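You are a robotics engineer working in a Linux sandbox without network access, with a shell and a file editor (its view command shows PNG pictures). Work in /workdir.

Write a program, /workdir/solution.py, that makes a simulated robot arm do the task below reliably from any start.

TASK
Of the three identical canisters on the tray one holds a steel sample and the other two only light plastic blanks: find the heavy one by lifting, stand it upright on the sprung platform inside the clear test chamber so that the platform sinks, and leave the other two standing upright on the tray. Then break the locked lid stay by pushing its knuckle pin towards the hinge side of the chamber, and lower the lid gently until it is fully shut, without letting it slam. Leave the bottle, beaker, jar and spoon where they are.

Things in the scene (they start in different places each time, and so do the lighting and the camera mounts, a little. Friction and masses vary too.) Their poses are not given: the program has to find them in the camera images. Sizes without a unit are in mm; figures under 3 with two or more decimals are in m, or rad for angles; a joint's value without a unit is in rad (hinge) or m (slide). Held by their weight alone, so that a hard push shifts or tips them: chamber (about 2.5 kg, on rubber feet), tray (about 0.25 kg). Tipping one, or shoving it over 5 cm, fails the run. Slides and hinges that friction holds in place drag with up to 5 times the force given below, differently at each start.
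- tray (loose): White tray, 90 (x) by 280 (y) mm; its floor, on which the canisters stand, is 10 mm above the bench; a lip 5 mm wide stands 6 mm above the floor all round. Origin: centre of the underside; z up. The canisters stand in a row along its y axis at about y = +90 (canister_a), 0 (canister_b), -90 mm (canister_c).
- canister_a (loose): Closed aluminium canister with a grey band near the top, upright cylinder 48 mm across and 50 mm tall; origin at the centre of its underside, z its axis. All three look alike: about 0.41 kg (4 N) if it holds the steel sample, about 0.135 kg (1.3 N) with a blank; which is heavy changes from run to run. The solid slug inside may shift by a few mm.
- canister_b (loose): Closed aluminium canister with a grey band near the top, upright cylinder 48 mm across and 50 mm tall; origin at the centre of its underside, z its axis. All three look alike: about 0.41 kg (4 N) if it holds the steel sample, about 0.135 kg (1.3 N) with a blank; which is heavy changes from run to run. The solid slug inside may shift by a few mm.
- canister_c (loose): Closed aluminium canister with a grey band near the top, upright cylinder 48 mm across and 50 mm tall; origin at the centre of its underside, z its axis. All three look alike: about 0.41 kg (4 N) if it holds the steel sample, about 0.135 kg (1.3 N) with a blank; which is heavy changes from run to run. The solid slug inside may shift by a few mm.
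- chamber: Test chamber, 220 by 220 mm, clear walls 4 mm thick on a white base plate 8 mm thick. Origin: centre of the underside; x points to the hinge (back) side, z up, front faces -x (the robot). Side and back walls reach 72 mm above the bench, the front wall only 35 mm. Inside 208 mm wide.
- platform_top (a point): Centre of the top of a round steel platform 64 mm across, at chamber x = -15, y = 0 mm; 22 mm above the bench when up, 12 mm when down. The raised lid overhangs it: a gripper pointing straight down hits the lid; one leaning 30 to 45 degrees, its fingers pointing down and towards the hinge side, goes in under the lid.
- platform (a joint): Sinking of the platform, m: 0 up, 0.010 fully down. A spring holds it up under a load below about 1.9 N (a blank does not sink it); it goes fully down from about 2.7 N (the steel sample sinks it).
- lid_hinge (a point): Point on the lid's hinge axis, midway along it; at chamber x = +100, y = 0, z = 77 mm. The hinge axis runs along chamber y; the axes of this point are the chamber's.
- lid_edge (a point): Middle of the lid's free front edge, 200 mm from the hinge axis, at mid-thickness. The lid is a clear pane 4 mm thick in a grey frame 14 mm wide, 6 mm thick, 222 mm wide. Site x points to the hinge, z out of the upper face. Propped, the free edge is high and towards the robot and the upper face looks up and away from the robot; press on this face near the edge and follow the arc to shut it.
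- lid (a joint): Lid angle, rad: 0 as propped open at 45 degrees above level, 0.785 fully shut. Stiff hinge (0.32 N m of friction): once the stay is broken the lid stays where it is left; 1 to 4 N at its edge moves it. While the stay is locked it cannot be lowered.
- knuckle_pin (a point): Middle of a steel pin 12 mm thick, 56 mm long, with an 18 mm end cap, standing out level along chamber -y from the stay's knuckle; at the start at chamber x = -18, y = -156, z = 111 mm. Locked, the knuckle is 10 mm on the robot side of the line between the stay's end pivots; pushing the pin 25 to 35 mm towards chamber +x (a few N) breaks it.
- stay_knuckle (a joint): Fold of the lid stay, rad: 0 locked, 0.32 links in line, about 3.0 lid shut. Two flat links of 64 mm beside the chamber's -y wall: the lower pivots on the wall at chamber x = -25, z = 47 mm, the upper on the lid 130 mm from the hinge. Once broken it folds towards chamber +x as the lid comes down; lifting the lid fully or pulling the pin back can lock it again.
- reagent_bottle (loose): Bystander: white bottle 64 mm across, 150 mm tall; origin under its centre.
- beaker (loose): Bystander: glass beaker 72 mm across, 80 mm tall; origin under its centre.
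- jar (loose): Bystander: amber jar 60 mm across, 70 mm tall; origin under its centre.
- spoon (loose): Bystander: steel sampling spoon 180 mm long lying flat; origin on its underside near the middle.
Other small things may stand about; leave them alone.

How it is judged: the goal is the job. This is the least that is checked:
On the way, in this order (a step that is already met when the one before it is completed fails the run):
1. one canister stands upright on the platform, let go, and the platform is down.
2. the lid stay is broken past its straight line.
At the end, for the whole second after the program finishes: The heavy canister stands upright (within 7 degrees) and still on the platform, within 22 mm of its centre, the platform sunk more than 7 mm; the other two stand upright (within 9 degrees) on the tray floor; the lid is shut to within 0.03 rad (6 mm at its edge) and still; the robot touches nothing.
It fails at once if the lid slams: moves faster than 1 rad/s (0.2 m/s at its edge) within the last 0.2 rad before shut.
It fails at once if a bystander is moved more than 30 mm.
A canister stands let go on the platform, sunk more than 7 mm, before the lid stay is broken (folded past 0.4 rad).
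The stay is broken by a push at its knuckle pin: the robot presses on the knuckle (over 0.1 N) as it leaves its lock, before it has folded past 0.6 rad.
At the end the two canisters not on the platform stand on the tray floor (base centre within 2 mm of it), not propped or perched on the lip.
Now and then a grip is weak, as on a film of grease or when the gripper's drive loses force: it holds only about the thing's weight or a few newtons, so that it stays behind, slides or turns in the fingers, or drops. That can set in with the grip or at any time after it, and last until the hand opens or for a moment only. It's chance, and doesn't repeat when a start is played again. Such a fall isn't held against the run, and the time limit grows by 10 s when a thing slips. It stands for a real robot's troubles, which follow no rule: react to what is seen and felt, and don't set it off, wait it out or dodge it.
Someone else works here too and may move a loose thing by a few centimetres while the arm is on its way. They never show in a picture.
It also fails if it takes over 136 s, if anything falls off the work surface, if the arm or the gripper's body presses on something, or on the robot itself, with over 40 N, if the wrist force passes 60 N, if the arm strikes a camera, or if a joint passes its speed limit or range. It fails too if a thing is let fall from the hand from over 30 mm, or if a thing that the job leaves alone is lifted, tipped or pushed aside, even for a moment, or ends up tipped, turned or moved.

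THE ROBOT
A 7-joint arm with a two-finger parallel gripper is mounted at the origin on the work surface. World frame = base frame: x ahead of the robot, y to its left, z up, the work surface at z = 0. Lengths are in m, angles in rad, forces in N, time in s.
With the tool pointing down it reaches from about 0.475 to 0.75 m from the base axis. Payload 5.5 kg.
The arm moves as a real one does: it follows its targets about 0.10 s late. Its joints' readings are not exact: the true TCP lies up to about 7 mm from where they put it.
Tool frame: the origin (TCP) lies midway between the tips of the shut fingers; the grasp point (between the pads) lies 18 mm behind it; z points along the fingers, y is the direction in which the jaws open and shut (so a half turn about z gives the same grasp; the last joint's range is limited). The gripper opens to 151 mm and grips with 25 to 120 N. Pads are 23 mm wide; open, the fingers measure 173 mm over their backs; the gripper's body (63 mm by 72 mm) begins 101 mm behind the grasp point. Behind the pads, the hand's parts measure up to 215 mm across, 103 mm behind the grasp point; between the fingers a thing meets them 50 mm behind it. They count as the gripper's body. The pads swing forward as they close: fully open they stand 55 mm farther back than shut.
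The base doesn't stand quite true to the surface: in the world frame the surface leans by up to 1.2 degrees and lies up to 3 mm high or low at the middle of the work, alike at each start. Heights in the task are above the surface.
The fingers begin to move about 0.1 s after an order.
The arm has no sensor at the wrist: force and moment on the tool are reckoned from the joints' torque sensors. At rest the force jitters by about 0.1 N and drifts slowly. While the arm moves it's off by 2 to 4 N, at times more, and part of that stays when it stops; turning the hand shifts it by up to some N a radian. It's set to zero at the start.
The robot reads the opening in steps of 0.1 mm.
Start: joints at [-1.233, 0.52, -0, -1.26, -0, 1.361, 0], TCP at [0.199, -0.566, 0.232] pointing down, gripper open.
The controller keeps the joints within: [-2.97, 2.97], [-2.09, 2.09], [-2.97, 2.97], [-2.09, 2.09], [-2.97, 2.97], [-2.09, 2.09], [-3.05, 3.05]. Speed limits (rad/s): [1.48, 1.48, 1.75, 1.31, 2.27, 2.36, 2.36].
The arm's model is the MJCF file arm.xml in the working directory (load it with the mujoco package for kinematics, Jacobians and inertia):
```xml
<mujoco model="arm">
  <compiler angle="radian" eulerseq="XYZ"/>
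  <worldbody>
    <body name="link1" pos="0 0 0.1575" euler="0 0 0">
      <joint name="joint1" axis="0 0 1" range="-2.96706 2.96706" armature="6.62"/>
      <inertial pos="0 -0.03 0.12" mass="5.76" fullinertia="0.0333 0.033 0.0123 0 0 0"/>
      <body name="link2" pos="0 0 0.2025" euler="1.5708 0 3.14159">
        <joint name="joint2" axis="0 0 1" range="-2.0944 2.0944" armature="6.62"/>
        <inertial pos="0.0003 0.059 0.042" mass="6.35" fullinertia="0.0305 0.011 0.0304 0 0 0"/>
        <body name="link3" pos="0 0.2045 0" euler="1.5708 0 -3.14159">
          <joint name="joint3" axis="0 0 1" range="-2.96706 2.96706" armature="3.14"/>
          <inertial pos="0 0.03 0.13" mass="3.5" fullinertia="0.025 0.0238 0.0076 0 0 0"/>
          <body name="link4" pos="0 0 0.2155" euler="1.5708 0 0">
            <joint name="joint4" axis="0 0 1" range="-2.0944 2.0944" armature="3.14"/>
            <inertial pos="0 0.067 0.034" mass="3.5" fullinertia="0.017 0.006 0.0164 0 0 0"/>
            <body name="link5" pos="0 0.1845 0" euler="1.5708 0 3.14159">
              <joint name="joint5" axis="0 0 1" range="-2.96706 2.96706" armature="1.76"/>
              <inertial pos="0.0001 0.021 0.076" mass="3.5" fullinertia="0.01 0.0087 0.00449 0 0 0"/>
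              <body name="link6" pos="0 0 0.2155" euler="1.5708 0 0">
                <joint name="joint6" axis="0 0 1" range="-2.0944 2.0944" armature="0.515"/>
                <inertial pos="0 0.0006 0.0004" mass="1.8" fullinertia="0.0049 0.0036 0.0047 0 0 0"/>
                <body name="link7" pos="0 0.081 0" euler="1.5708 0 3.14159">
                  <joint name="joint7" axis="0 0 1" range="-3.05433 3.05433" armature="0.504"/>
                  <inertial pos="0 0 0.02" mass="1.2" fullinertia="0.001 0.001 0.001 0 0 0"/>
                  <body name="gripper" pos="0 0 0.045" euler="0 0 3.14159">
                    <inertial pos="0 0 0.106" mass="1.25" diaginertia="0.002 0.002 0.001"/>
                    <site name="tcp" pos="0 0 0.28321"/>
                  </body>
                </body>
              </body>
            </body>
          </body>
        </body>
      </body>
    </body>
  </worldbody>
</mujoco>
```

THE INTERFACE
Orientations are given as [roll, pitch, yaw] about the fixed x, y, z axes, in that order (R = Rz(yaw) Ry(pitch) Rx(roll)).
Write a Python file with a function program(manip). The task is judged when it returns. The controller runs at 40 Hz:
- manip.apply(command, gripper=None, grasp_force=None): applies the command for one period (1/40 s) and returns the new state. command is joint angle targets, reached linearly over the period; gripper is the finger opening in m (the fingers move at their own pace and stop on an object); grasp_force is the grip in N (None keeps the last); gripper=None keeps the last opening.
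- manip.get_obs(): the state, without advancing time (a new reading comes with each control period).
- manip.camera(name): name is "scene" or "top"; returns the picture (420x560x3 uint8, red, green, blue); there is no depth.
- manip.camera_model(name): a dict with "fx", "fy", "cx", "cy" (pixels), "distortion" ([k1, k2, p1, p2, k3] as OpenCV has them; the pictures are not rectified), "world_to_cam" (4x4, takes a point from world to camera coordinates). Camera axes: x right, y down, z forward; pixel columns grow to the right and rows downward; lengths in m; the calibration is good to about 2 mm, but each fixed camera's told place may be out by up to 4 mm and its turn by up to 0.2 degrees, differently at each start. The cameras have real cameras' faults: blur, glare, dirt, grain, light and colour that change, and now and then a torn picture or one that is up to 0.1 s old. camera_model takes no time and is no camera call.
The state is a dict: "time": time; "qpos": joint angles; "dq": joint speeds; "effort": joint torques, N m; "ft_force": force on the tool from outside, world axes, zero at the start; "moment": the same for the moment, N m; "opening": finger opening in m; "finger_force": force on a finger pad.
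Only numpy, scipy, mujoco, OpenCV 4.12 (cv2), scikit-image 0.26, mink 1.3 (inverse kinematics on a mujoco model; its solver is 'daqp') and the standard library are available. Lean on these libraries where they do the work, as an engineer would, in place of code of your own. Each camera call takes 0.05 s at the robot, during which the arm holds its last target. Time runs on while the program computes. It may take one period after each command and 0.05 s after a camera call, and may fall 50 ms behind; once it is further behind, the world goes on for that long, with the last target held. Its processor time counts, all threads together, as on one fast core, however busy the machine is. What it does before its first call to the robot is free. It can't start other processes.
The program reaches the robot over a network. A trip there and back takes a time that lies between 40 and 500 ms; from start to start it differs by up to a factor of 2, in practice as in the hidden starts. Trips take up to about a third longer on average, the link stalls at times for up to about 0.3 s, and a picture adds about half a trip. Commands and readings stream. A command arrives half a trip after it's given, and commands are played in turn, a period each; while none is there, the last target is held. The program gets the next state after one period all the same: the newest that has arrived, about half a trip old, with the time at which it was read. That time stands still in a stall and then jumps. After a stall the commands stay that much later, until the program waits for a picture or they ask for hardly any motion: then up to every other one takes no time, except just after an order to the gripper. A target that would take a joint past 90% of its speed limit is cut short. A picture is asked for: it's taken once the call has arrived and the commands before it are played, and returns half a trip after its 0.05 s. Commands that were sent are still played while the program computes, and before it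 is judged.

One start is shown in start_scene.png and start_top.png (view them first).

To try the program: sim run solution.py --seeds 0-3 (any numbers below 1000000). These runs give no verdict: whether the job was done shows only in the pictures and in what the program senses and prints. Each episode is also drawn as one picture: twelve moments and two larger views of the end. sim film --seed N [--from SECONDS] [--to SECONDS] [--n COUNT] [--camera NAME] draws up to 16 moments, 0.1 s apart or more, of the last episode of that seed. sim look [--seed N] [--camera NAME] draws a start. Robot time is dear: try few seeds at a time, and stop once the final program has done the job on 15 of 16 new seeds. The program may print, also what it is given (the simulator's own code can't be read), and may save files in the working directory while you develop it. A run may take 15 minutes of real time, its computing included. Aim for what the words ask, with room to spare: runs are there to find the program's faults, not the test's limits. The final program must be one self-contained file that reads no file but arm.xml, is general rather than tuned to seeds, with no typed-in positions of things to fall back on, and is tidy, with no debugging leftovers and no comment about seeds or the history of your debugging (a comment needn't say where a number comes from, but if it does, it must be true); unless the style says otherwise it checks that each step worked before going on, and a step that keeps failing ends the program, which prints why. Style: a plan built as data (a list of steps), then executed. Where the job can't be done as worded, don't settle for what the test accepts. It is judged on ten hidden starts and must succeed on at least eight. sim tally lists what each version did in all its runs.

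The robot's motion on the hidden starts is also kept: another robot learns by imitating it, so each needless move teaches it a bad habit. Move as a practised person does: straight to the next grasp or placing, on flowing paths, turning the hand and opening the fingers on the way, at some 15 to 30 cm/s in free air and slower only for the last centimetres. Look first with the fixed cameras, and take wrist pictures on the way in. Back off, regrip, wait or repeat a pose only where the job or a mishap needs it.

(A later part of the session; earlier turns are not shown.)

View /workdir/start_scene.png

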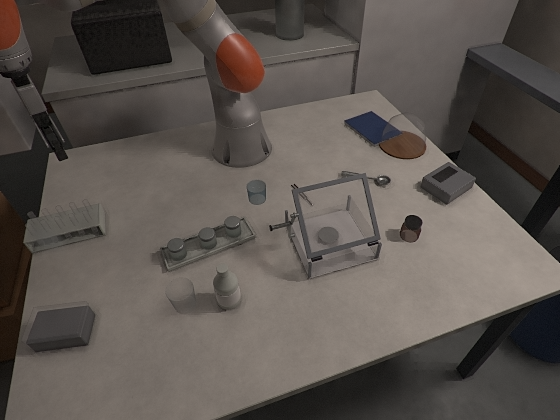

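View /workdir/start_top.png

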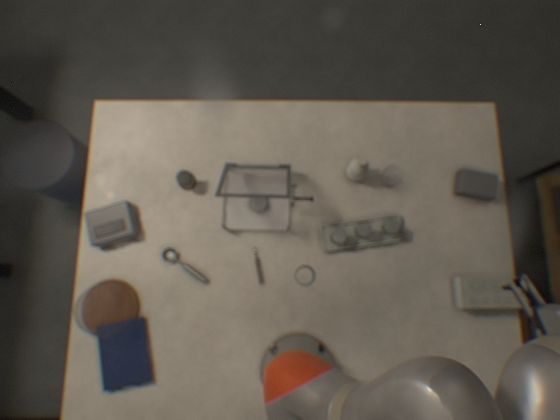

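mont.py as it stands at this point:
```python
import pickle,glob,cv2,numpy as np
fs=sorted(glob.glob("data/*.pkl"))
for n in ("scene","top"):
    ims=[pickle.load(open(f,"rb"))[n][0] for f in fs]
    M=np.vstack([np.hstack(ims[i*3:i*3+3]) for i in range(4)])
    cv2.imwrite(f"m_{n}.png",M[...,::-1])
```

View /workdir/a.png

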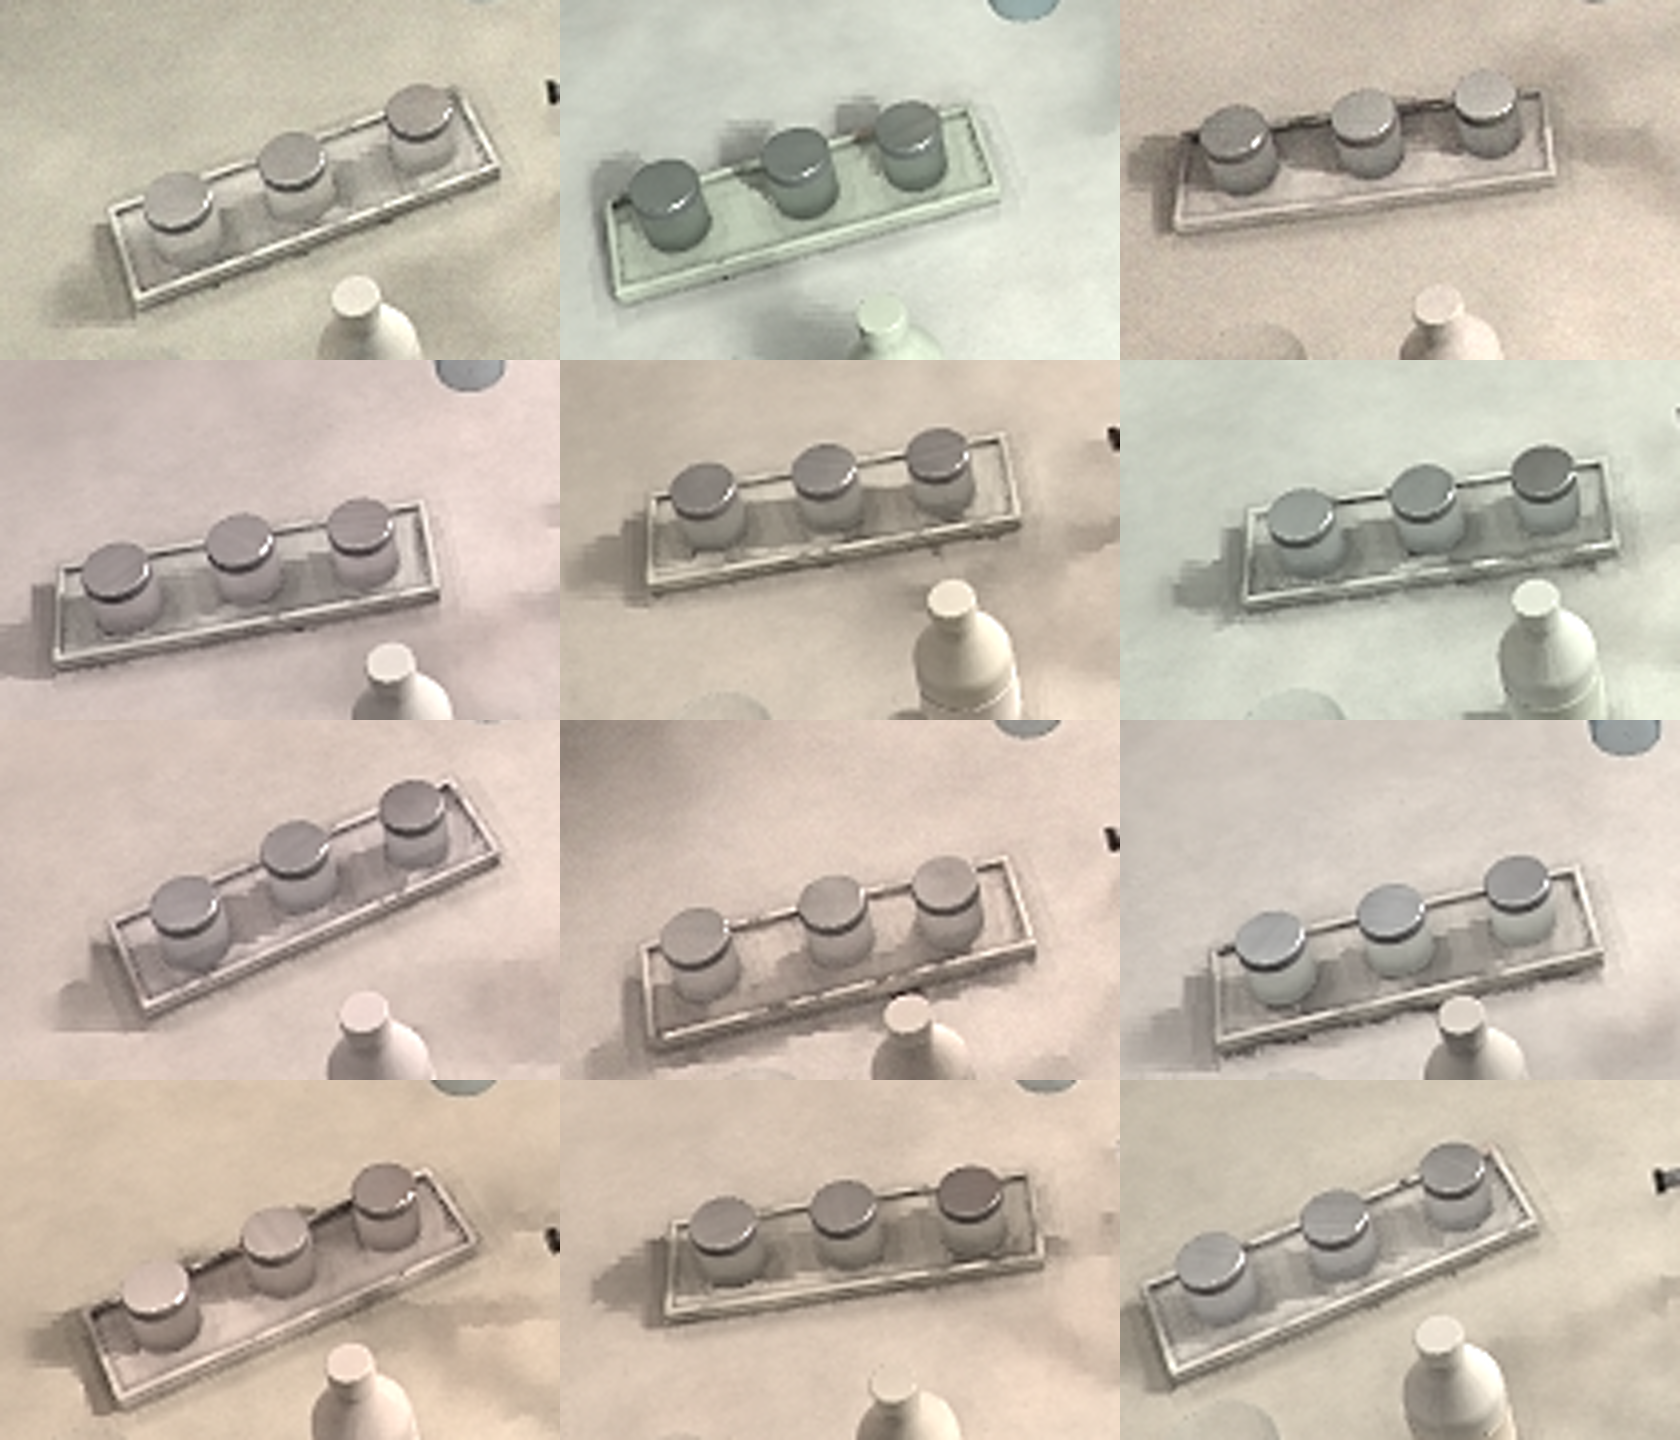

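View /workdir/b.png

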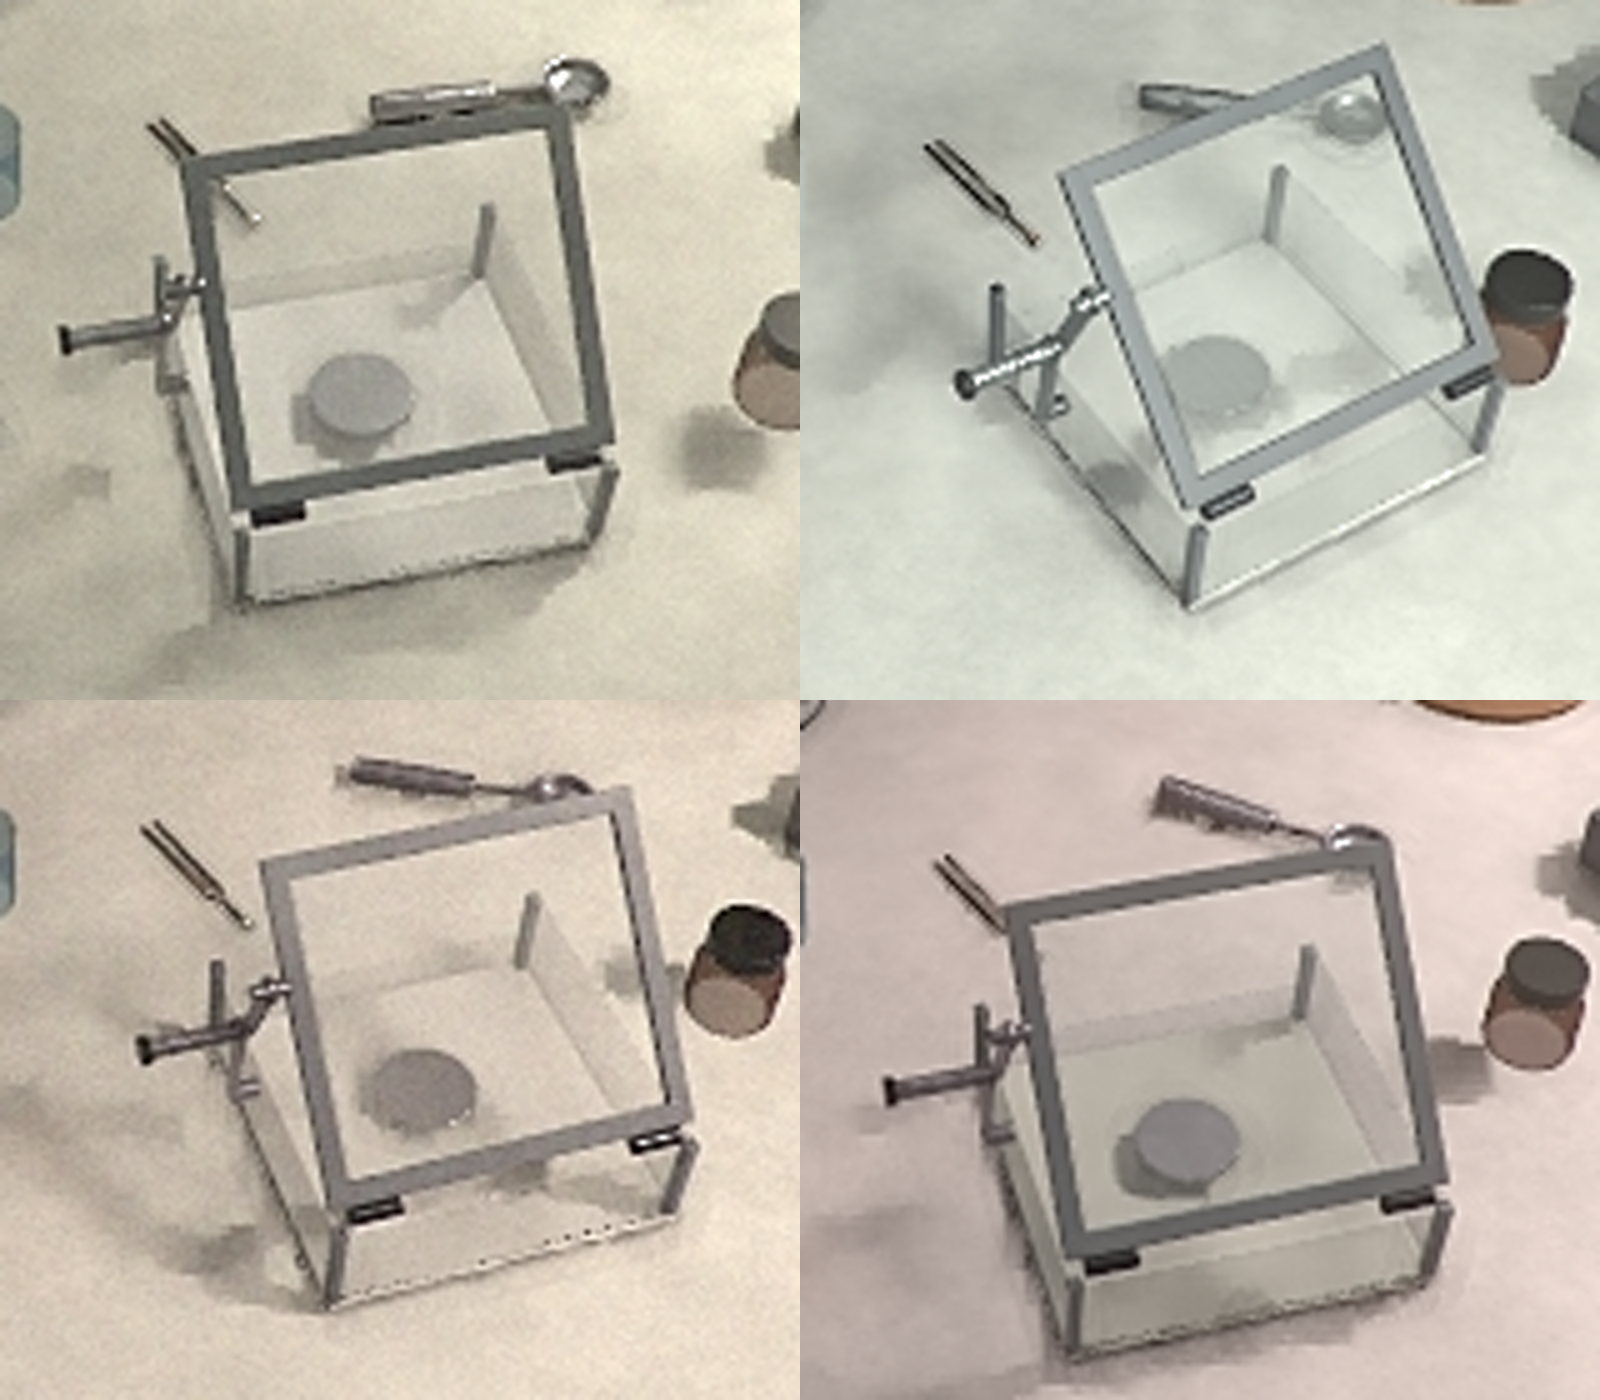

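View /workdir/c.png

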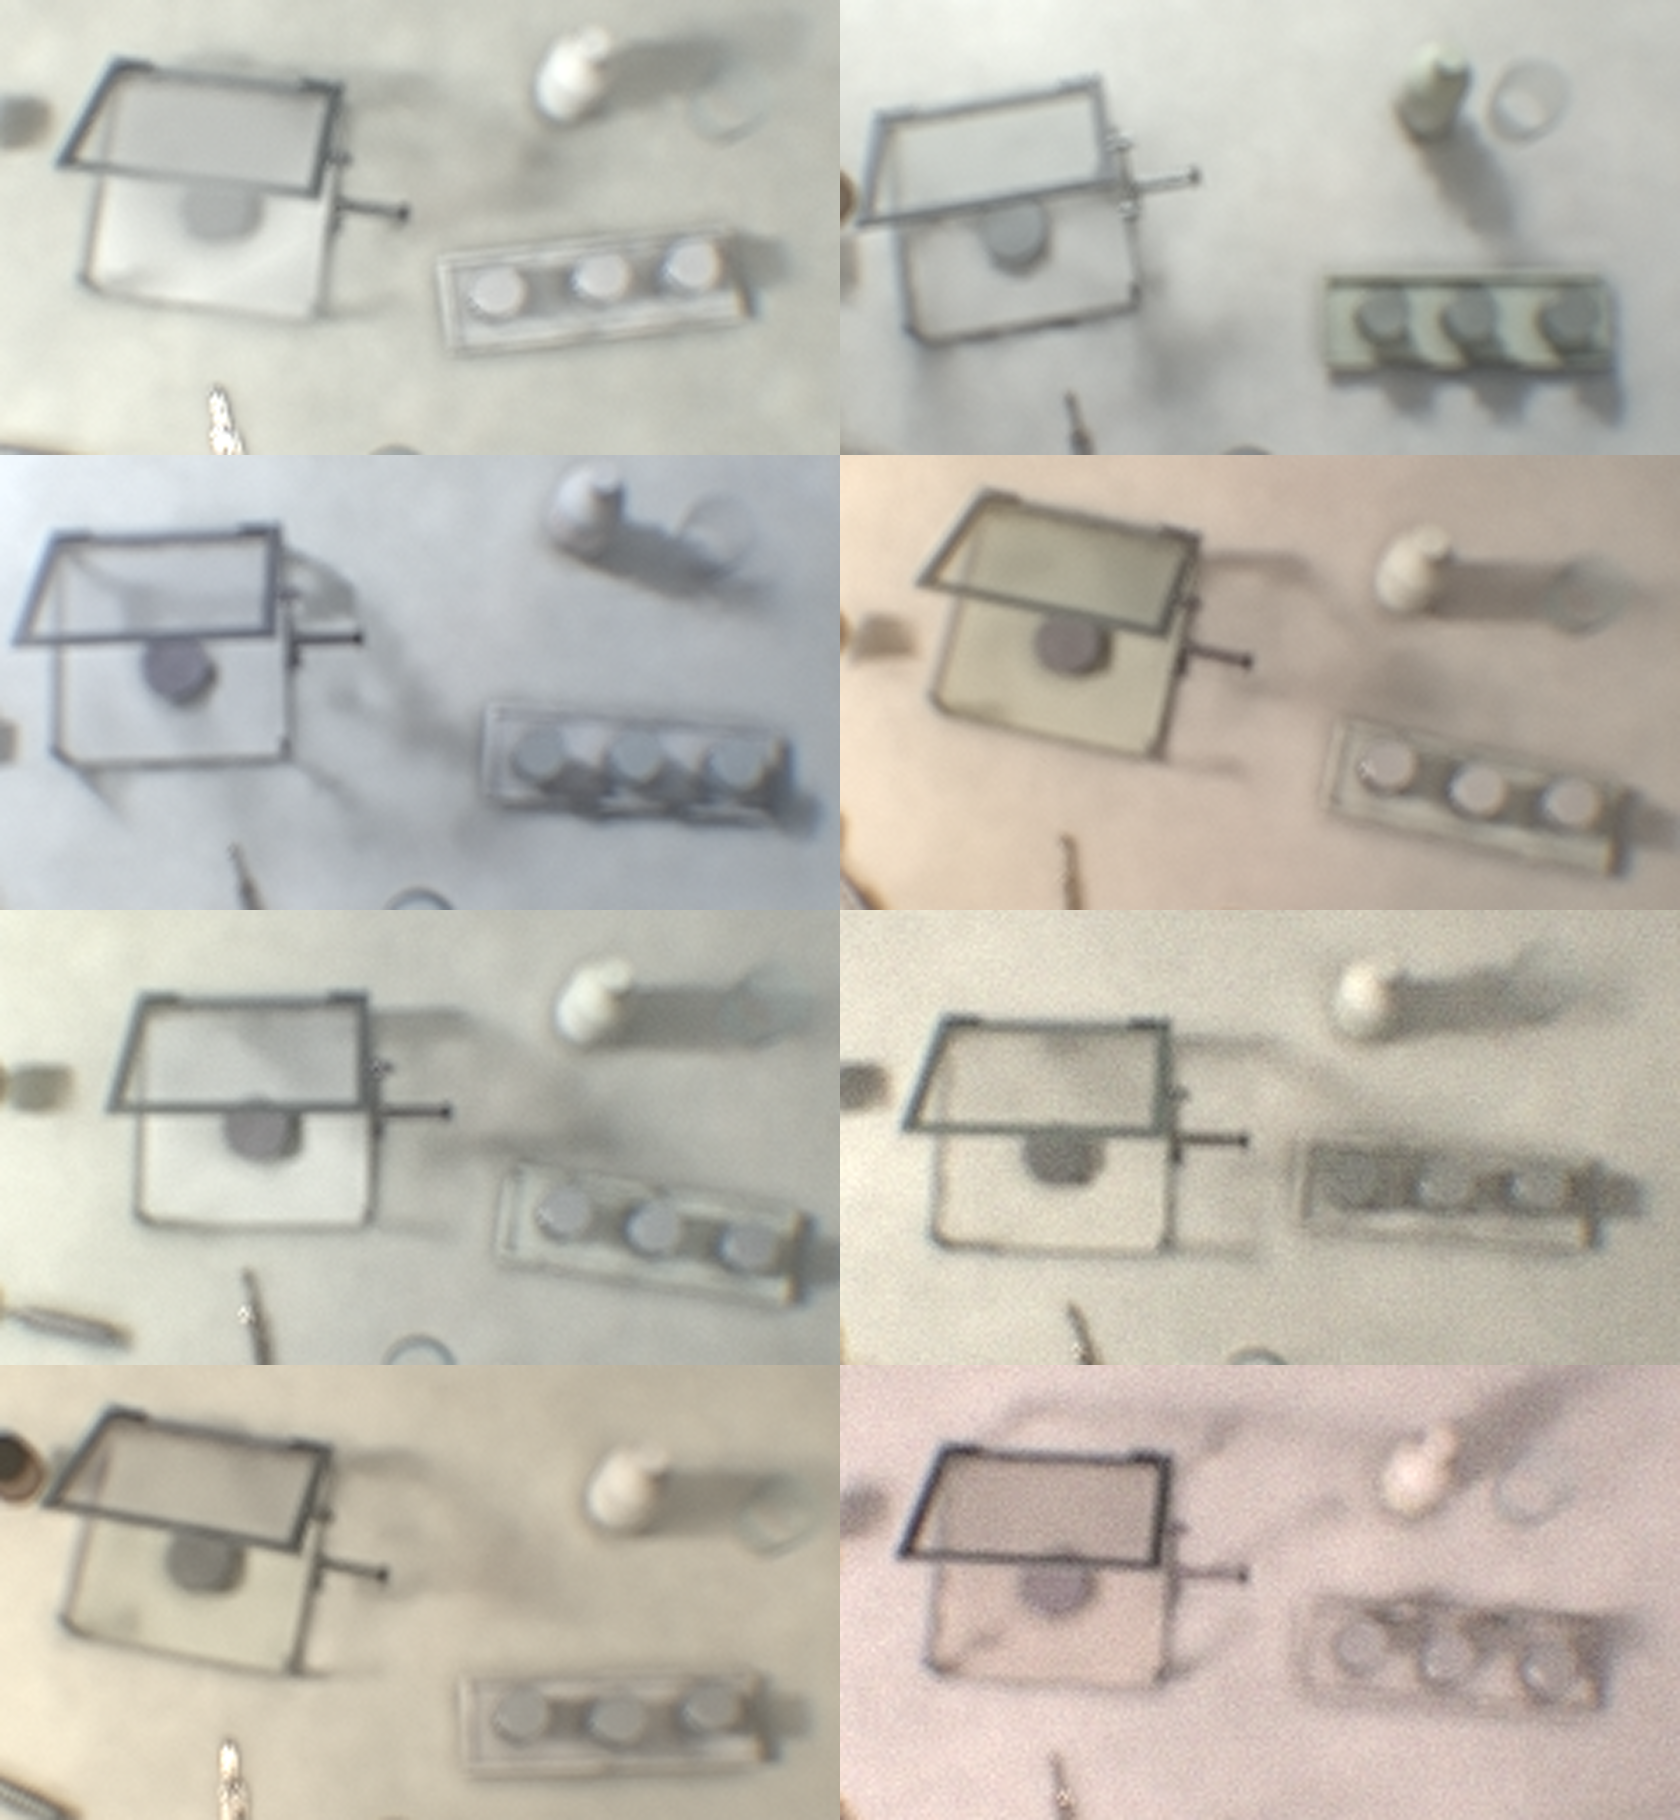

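```bash
cd /workdir; cat > vis.py <<'E'
import cv2, numpy as np
from scipy.optimize import minimize
cv2.setNumThreads(1)
UP=np.array([0,0,1.])
def rz(a):
    c,s=np.cos(a),np.sin(a); return np.array([[c,-s,0],[s,c,0],[0,0,1.]])
def unit(v): return v/np.linalg.norm(v,axis=-1,keepdims=True)
class View:
    def __init__(s,m,im,blur=0.7):
        s.m=m; T=np.array(m["world_to_cam"]); s.R=T[:3,:3]; s.t=T[:3,3]; s.eye=-s.R.T@s.t
        s.im=im
        s.L=cv2.GaussianBlur(np.log(im.astype(np.float32).mean(2)+8),(0,0),blur)
        s.G=np.dstack([cv2.Sobel(s.L,cv2.CV_32F,1,0,scale=1/8),cv2.Sobel(s.L,cv2.CV_32F,0,1,scale=1/8)])
    def project(s,P):
        c=P@s.R.T+s.t; x=c[...,0]/c[...,2]; y=c[...,1]/c[...,2]
        k1,k2,p1,p2,k3=s.m["distortion"]; r=x*x+y*y; f=1+r*(k1+r*(k2+r*k3))
        return np.stack([s.m["fx"]*(x*f+2*p1*x*y+p2*(r+2*x*x))+s.m["cx"],s.m["fy"]*(y*f+p1*(r+2*y*y)+2*p2*x*y)+s.m["cy"]],-1)
    def sample(s,A,P):
        uv=s.project(P).astype(np.float32)
        return cv2.remap(A,uv.reshape(-1,uv.shape[-2],2),None,cv2.INTER_LINEAR)
E
cat > t1.py <<'E'
from vis import *
import pickle,glob,time
from scipy import ndimage as ni
def lid(a,s,y,n=0): return np.array([.1-s*np.cos(a)+n*np.sin(a),y,.077+s*np.sin(a)+n*np.cos(a)])
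def bars(a,s0=.007+.0,s1=.193,w=.104):
    u=np.array([-np.cos(a),0,np.sin(a)]); n=np.array([np.sin(a),0,np.cos(a)]); Y=np.array([0,1.,0])
    B=[(lid(a,s,-.09),lid(a,s,.09),u*.007,n*.003) for s in (s0,s1)]
    B+=[(lid(a,.025,y),lid(a,.18,y),Y*.007,n*.003) for y in (-w,w)]
    B+=[(np.array([-.018,-.135,.111]),np.array([-.018,-.178,.111]),u*.0045,n*.0045)]
    return B
def edges(B,eye):
    P=[];T=[]
    for p,q,a,b in B:
        t=unit(q-p); m=unit(np.cross(t,eye-(p+q)/2)); h=a*np.sign(a@m)+b*np.sign(b@m)
        c=np.linspace(p,q,int(np.linalg.norm(q-p)/.008))
        for sg in (1,-1): P.append(c+sg*h); T.append(np.tile(sg*t,(len(c),1)))
    return np.vstack(P),np.vstack(T)
def score(v,P,T):
    d=unit(v.project(P+T*.001)-v.project(P)); n=np.c_[-d[:,1],d[:,0]]
    g=(v.sample(v.G,P)[0]*n).sum(1)
    return np.tanh(g/.15).mean()
def cs(vs,p,**k):
    R=rz(p[3]); o=np.array(p[:3]); t=0
    for v in vs:
        P,T=edges(bars(p[4] if len(p)>4 else np.pi/4,**k),R.T@(v.eye-o)); t+=score(v,P@R.T+o,T@R.T)
    return t
def coarse(vs):
    st=.005; xs=np.arange(.25,1.0,st); ys=np.arange(-.6,.6,st); X,Y=np.meshgrid(xs,ys,indexing='ij')
    D=[np.minimum(cv2.morphologyEx(v.L,cv2.MORPH_BLACKHAT,np.ones((11,11))),.3) for v in vs]
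    D=[cv2.GaussianBlur(d,(0,0),1)-cv2.GaussianBlur(d,(0,0),5) for d in D]
    pts=[lid(np.pi/4,s,y) for s in (.007,.193) for y in np.linspace(-.1,.1,9)]+[lid(np.pi/4,s,y) for s in np.linspace(.03,.17,6) for y in (-.104,.104)]
    lay={z:sum(v.sample(d,np.dstack([X,Y,X*0+z])) for v,d in zip(vs,D)) for z in {p[2] for p in pts}}
    best=(-9,);m=32
    for yaw in np.arange(-.8,.8,.05):
        S=0
        for p in pts:
            i,j=np.round((rz(yaw)@p)[:2]/st).astype(int)+m
            S=S+lay[p[2]][i:i+len(xs)-2*m,j:j+len(ys)-2*m]
        i,j=np.unravel_index(S.argmax(),S.shape); best=max(best,(S[i,j],xs[i+m],ys[j+m],yaw))
    return best
def opt(f,x0,st):
    x0=np.array(x0);st=np.array(st)
    r=minimize(lambda d:-f(x0+d*st),np.zeros(len(x0)),method="Nelder-Mead",options=dict(initial_simplex=np.vstack([np.zeros(len(x0)),np.eye(len(x0))]),xatol=.03,fatol=1e-3)); return x0+r.x*st,-r.fun
if __name__=="__main__":
  np.set_printoptions(precision=4,suppress=True,linewidth=150); out=[];res=[]
  for f in sorted(glob.glob("data/*.pkl")):
    d=pickle.load(open(f,"rb")); vs=[View(d[n+"_m"],d[n][0]) for n in ("scene","top")]
    t=time.time(); b=coarse(vs); t1=time.time()-t
    ps=[]
    for v in vs:
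        p,s=opt(lambda p:cs([v],[p[0],p[1],0,p[2]]),b[1:],[.004,.004,.03]); ps.append(np.r_[p,s])
    p,s=opt(lambda p:cs(vs,p),[*((ps[0]+ps[1])[:2]/2),0,ps[0][2]],[.004,.004,.004,.03])
    g,s2=opt(lambda g:cs(vs[:1],[g[0],g[1],0,g[2]],s0=g[3],w=g[4]),[*ps[0][:3],.007,.104],[.002,.002,.01,.002,.002])
    print(np.array(b),ps[0],(ps[1]-ps[0]),p,g[3:],round(t1,2)); res.append(ps[0])
    v=vs[0]; im=cv2.resize(v.im,None,fx=4,fy=4,interpolation=cv2.INTER_CUBIC)
    R=rz(ps[0][2]);o=np.array([*ps[0][:2],0]);P,T=edges(bars(np.pi/4),R.T@(v.eye-o))
    a=np.linspace(0,6.28,30); P=np.vstack([P,np.c_[-.015+.032*np.cos(a),.032*np.sin(a),a*0+.022]])
    for u in v.project(P@R.T+o): cv2.circle(im,tuple(np.round((u+.5)*4-.5).astype(int)),1,(255,0,0),-1)
    out.append(im[640:1200,1020:1660])
  cv2.imwrite("a.png",np.vstack([np.hstack(out[i*3:i*3+3]) for i in range(2)])[...,::-1])
  print(vs[0].eye,vs[1].eye)
E
python t1.py
```

View /workdir/a.png

```text
[ 5.2591  0.58    0.145  -0.15  ] [ 0.5744  0.145  -0.1207  0.7529] [ 0.0169 -0.0024 -0.0307 -0.3013] [ 0.5857  0.1396  0.0135 -0.128 ] [0.0072 0.1062] 0.35
[4.9142 0.575  0.195  0.1   ] [0.5745 0.1969 0.1273 0.4234] [-0.0014  0.0051  0.0091 -0.0465] [ 0.5737  0.1979 -0.0014  0.1277] [0.0094 0.1032] 0.11
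[ 7.0451  0.595   0.185  -0.05  ] [ 0.5908  0.1841 -0.0463  0.5808] [ 0.0043  0.0005 -0.0216 -0.0698] [ 0.5933  0.1831  0.0028 -0.0508] [0.0096 0.1045] 0.06
[ 6.852  0.6    0.16  -0.15 ] [ 0.5956  0.1631 -0.1123  0.7572] [ 0.0061 -0.0039 -0.0164 -0.2715] [ 0.5994  0.1601  0.0048 -0.1145] [0.0107 0.1049] 0.06
[7.4841 0.555  0.135  0.05  ] [0.5504 0.138  0.0395 0.7264] [ 0.0036 -0.0027 -0.0129 -0.1767] [0.553  0.1361 0.0025 0.0359] [0.0115 0.104 ] 0.06
[ 6.5503  0.565   0.145  -0.15  ] [ 0.5594  0.1467 -0.0997  0.6935] [ 0.0101 -0.0034 -0.0218 -0.137 ] [ 0.5666  0.1431  0.0079 -0.1097] [0.0112 0.1048] 0.07
[ 7.0515  0.585   0.19   -0.05  ] [ 0.5779  0.1948 -0.0586  0.7635] [ 0.0058 -0.0044 -0.0223 -0.2083] [ 0.5821  0.191   0.0047 -0.0663] [0.0083 0.1057] 0.06
[ 7.6757  0.58    0.145  -0.05  ] [ 0.5762  0.1479 -0.0012  0.8553] [ 0.0033 -0.0012 -0.0348 -0.1614] [ 0.5787  0.1467  0.002  -0.0202] [0.0125 0.1047] 0.06
[7.829 0.57  0.195 0.1  ] [0.5708 0.1966 0.1006 0.7865] [-0.0015  0.0001 -0.0185 -0.1542] [ 0.5694  0.1975 -0.0017  0.0917] [0.0124 0.1039] 0.06
[5.8483 0.6    0.145  0.1   ] [0.593  0.1458 0.0946 0.5405] [ 0.0125 -0.0024 -0.0125 -0.0202] [0.6012 0.1411 0.0105 0.1009] [0.0103 0.1049] 0.06
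[ 7.1292  0.55    0.16   -0.15  ] [ 0.5485  0.1574 -0.1203  0.7347] [ 0.0022  0.0022 -0.0193 -0.3137] [ 0.5495  0.1578  0.0008 -0.126 ] [0.0109 0.1044] 0.06
[ 7.3863  0.605   0.135  -0.1   ] [ 0.6031  0.1401 -0.0868  0.8419] [ 0.0034 -0.0055 -0.0253 -0.2214] [ 0.6056  0.1372  0.0031 -0.096 ] [0.0105 0.1049] 0.06
[ 1.2041 -0.2315  0.919 ] [0.283 0.022 1.289]
```

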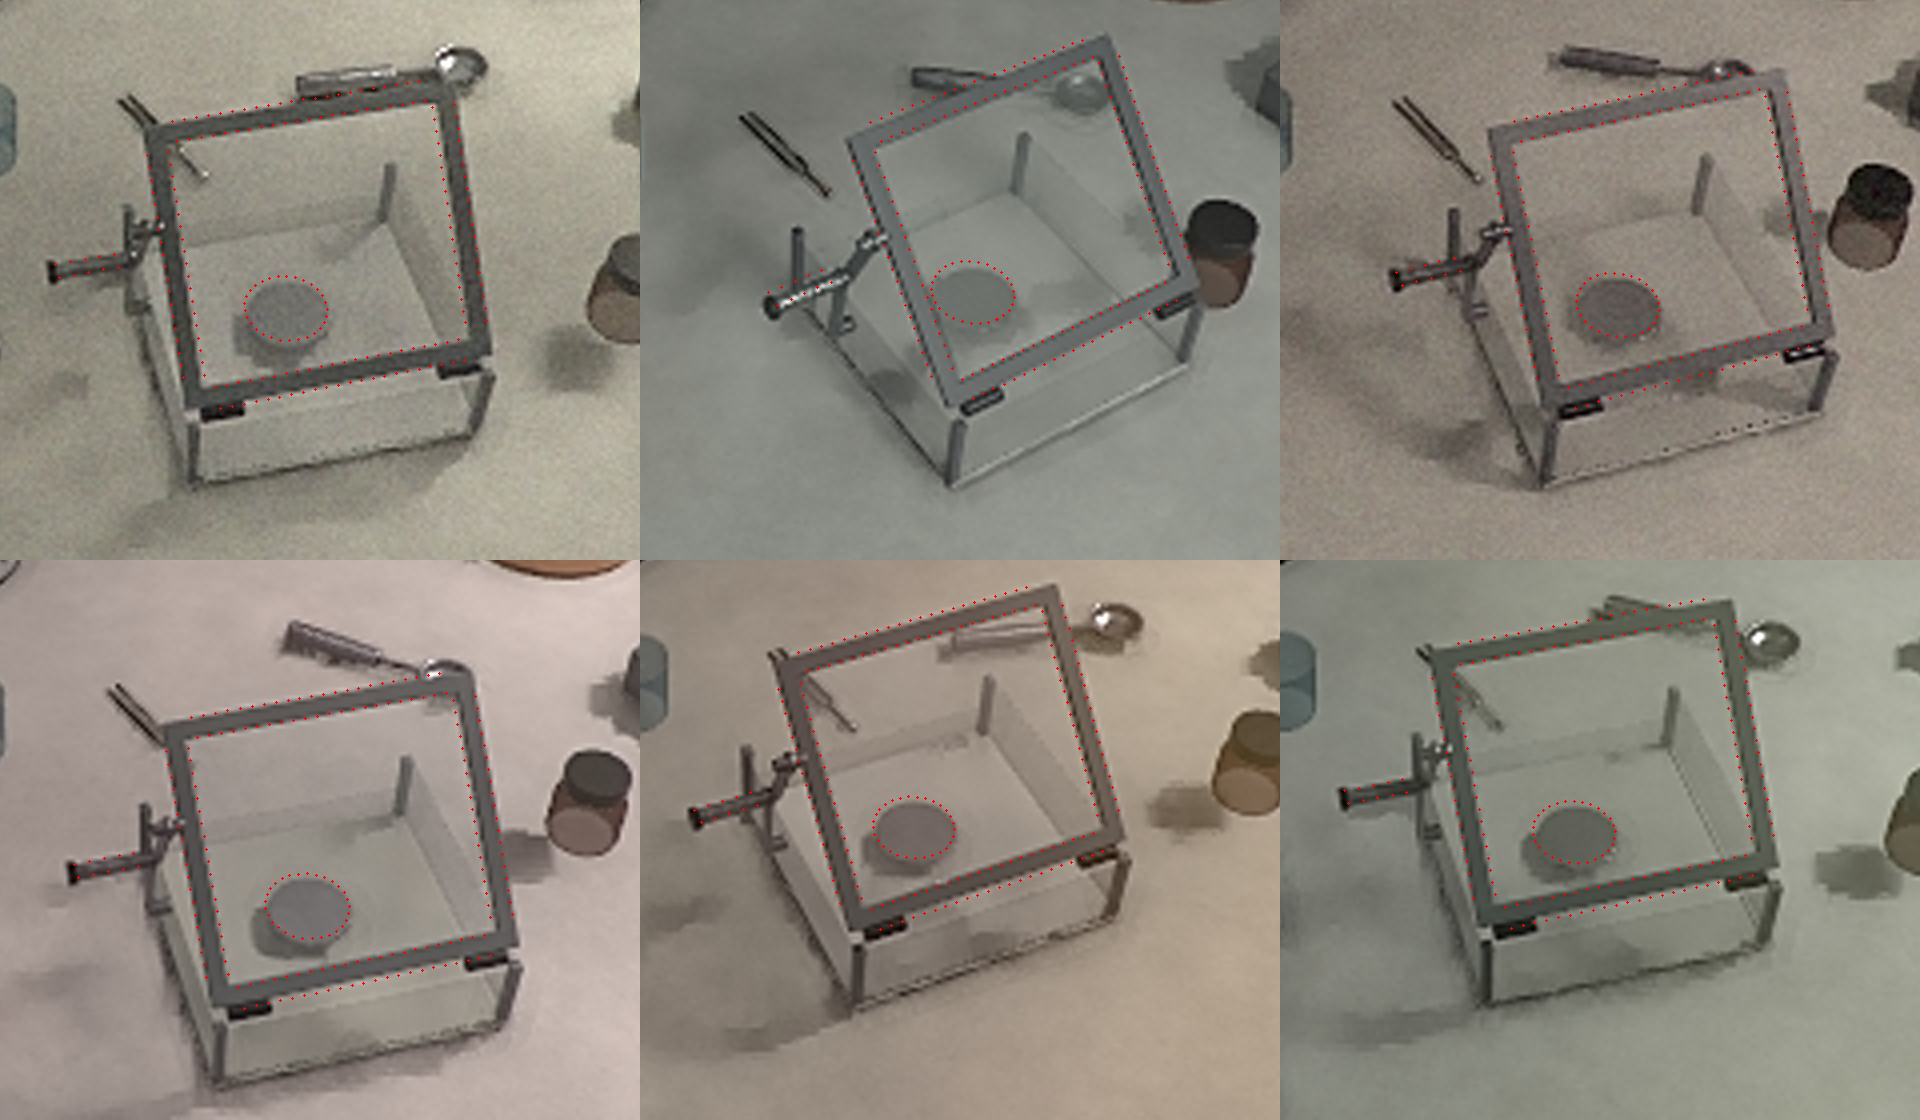

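```bash
cd /workdir; cat > t2.py <<'E'
from t1 import *
from scipy.spatial.transform import Rotation as Ro
np.set_printoptions(precision=4,suppress=True,linewidth=150)
def cs2(vs,p,s0=.012,s1=.193,a=np.pi/4):
    R=Ro.from_rotvec([p[4],p[5],0]).as_matrix()@rz(p[3]); o=np.array(p[:3]); t=0
    for v in vs:
        B=bars(a,s0,s1)
        B+=[(np.array([x,y,.015]),np.array([x,y,.065]),np.array([.004,0,0]),np.array([0,.004,0])) for x,y in ((.106,.106),(.106,-.106),(-.106,.106))] if v is vs[0] and False else []
        P,T=edges(B,R.T@(v.eye-o))
        an=np.linspace(0,2*np.pi,24,endpoint=False)
        P=np.vstack([P,np.c_[-.015+.032*np.cos(an),.032*np.sin(an),an*0+.021]]);T=np.vstack([T,np.c_[-np.sin(an),np.cos(an),an*0]])
        t+=score(v,P@R.T+o,T@R.T)
    return t
A=[]
for f in sorted(glob.glob("data/*.pkl")):
    d=pickle.load(open(f,"rb")); vs=[View(d[n+"_m"],np.mean(d[n],0)) for n in ("scene","top")]
    b=coarse(vs); p=np.r_[b[1],b[2],0,b[3],0,0,.012,.193,0,0]
    def F(p):
        return cs2(vs[:1],p[:6],p[6],p[7])+cs2(vs[1:],p[:6]+np.r_[p[8],p[9],0,0,0,0],p[6],p[7])
    for k in range(3):
        q,s=opt(lambda q:F(np.r_[q[:2],.003,q[2:]]),np.delete(p,2),[.003,.003,.02,.01,.01,.002,.002,.003,.003]); p=np.r_[q[:2],.003,q[2:]]
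    print(p,round(s,2)); A.append(p)
print(np.median(A,0),np.std(A,0))
# table corners
for f in sorted(glob.glob("data/*.pkl"))[:0]: pass
E
python t2.py
cat > t3.py <<'E'
from t1 import *
np.set_printoptions(precision=4,suppress=True,linewidth=150)
def can_edges(c,eye):
    b=np.arctan2(*(eye-c)[1::-1]); P=[];T=[];W=[]
    def arc(z,a0,a1,n,pol):
        a=b+np.linspace(a0,a1,n); P.append(np.c_[.024*np.cos(a),.024*np.sin(a),a*0+z]);T.append(np.c_[-np.sin(a),np.cos(a),a*0]);W.append(np.full(n,pol))
    arc(.05,1.3,2*np.pi-1.3,14,0); arc(.048,-1.2,.4,6,-1); arc(.039,-1.2,1.2,10,1); arc(0,-1.2,1.2,6,0)
    for s in (1,-1):
        z=np.linspace(.008,.042,4);a=b+s*np.pi/2;P.append(np.c_[z*0+.024*np.cos(a),z*0+.024*np.sin(a),z]);T.append(np.tile(UP,(4,1)));W.append(np.zeros(4))
    return np.vstack(P),np.vstack(T),np.concatenate(W)
def cscore(v,C,E):
    P,T,W=E;c=C.mean(0); d=unit(v.project(c+P+T*.001)-v.project(c+P)); n=np.c_[-d[:,1],d[:,0]]
    g=np.tanh((v.sample(v.G,C[:,None]+P)*n).sum(-1)/.06)
    return np.where(W==0,abs(g),g*W).mean(1)
out=[];tm=[]
for f in sorted(glob.glob("data/*.pkl")):
    d=pickle.load(open(f,"rb")); v=View(d["scene_m"],d["scene"][0]);t=time.time()
    xs=np.arange(.35,.75,.003);ys=np.arange(-.45,.05,.003);X,Y=np.meshgrid(xs,ys,indexing='ij');C=np.c_[X.ravel(),Y.ravel(),X.ravel()*0+.012]
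    S=cscore(v,C,can_edges(C.mean(0),v.eye)).reshape(X.shape)
    pk=np.argwhere(S==ni.maximum_filter(S,15));pk=pk[np.argsort(-S[tuple(pk.T)])][:5]
    cs_=[]
    for i,j in pk[:3]:
        c=np.array([xs[i],ys[j],.012]);E=can_edges(c,v.eye);p,s=opt(lambda p:cscore(v,np.array([[*p,.012]]),E)[0],c[:2],[.002,.002]);cs_.append(np.r_[p,s])
        b=np.arctan2(*(v.eye-c)[1::-1]);g=np.arange(-.04,.08,.0005);U,V=np.meshgrid(g,np.arange(-.04,.04,.0005),indexing='ij')
        tm.append(v.sample(v.L,np.dstack([U,V,U*0])@rz(b).T+[*p,.062]))
    cs_.sort(key=lambda c:c[1]);print(np.ravel(cs_),S[tuple(pk.T)][3:],round(time.time()-t,2))
    im=cv2.resize(v.im,None,fx=4,fy=4,interpolation=cv2.INTER_CUBIC)
    for c in cs_:
        c=np.r_[c[:2],.012]
        for u in v.project(can_edges(c,v.eye)[0]+c): cv2.circle(im,tuple(np.round((u+.5)*4-.5).astype(int)),1,(255,0,0),-1)
    out.append(im[820:1180,520:1080])
M=np.vstack([np.hstack(out[i*3:i*3+3]) for i in range(2)])[...,::-1].copy()
m=np.mean(tm,0);m=((m-m.min())/np.ptp(m)*255).astype(np.uint8);M[:240,:160]=m[...,None]
cv2.imwrite("a.png",M)
E
python t3.py
```

View /workdir/a.png

```text
[ 0.5835  0.1448  0.003  -0.1484  0.0176 -0.0089  0.0124  0.1972  0.0098 -0.0004] 1.11
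[ 0.5822  0.1933  0.003   0.1269 -0.011  -0.0364  0.0085  0.1895 -0.0053  0.0065] 0.78
[ 0.5988  0.1812  0.003  -0.0642 -0.0029 -0.0147  0.0119  0.1934 -0.0019  0.002 ] 1.07
[ 0.6028  0.1604  0.003  -0.1256 -0.0016 -0.0057  0.0128  0.1941 -0.0001 -0.0026] 1.17
[ 0.5582  0.1359  0.003   0.028  -0.0003 -0.0123  0.0125  0.1934 -0.0022 -0.0013] 1.24
[ 0.5674  0.1455  0.003  -0.1218  0.0043 -0.0189  0.0112  0.1927  0.0044 -0.002 ] 1.24
[ 0.5875  0.1918  0.003  -0.0788  0.005  -0.0095  0.0133  0.1964 -0.0014 -0.0018] 1.22
[ 0.581   0.1459  0.003  -0.021   0.0011 -0.0009  0.0118  0.1928 -0.0014  0.0002] 1.32
[ 0.5843  0.1907  0.003   0.0856 -0.0168 -0.0254  0.0159  0.1952 -0.01    0.003 ] 1.31
[ 0.6009  0.1444  0.003   0.0844  0.0014 -0.0206  0.0112  0.1924  0.0071 -0.0011] 1.03
[ 0.5549  0.1552  0.003  -0.1341 -0.0004 -0.0067  0.0116  0.1931 -0.0034  0.0035] 1.1
[ 0.6116  0.1386  0.003  -0.1081  0.0044 -0.0179  0.0121  0.1934 -0.0025 -0.0045] 1.39
[ 0.5839  0.1506  0.003  -0.0715  0.0004 -0.0135  0.012   0.1934 -0.0016 -0.0007] [0.0169 0.0213 0.     0.0937 0.0081 0.0094 0.0016 0.0019 0.0052 0.0029]
[ 0.4981 -0.3042  0.6512  0.4894 -0.2183  0.7335  0.4757 -0.1192  0.8574] [0.6347 0.5658] 0.63
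[ 0.459  -0.3332  0.7816  0.4647 -0.2405  0.7796  0.4695 -0.1584  0.7689] [0.5988 0.5829] 0.32
[ 0.4308 -0.3367  0.8252  0.4479 -0.2439  0.789   0.4592 -0.155   0.7449] [0.6434 0.6224] 0.26
[ 0.4703 -0.3319  0.7643  0.4754 -0.2416  0.7909  0.4906 -0.1569  0.8158] [0.5711 0.5412] 0.25
[ 0.4362 -0.3294  0.7704  0.451  -0.2419  0.7776  0.4663 -0.1588  0.8222] [0.5965 0.5461] 0.82
[ 0.4716 -0.3093  0.771   0.4816 -0.221   0.7725  0.493  -0.1314  0.8339] [0.5891 0.5707] 0.28
[ 0.4765 -0.3012  0.7474  0.4565 -0.2158  0.8047  0.4508 -0.1262  0.8783] [0.6603 0.5506] 0.27
[ 0.4909 -0.3235  0.8302  0.4983 -0.2261  0.8575  0.5121 -0.1448  0.8446] [0.6204 0.5628] 0.34
[ 0.492  -0.3342  0.784   0.4957 -0.2488  0.7876  0.5017 -0.1567  0.8919] [0.6206 0.5722] 0.3
[ 0.4994 -0.2977  0.7063  0.4801 -0.2097  0.7373  0.4659 -0.1247  0.8495] [0.6424 0.5748] 0.33
[ 0.4403 -0.3037  0.7892  0.4526 -0.219   0.7608  0.4679 -0.1267  0.8259] [0.5685 0.5485] 0.45
[ 0.4843 -0.3448  0.7123  0.4776 -0.2543  0.7583  0.4637 -0.1641  0.8472] [0.6652 0.6013] 0.28
```

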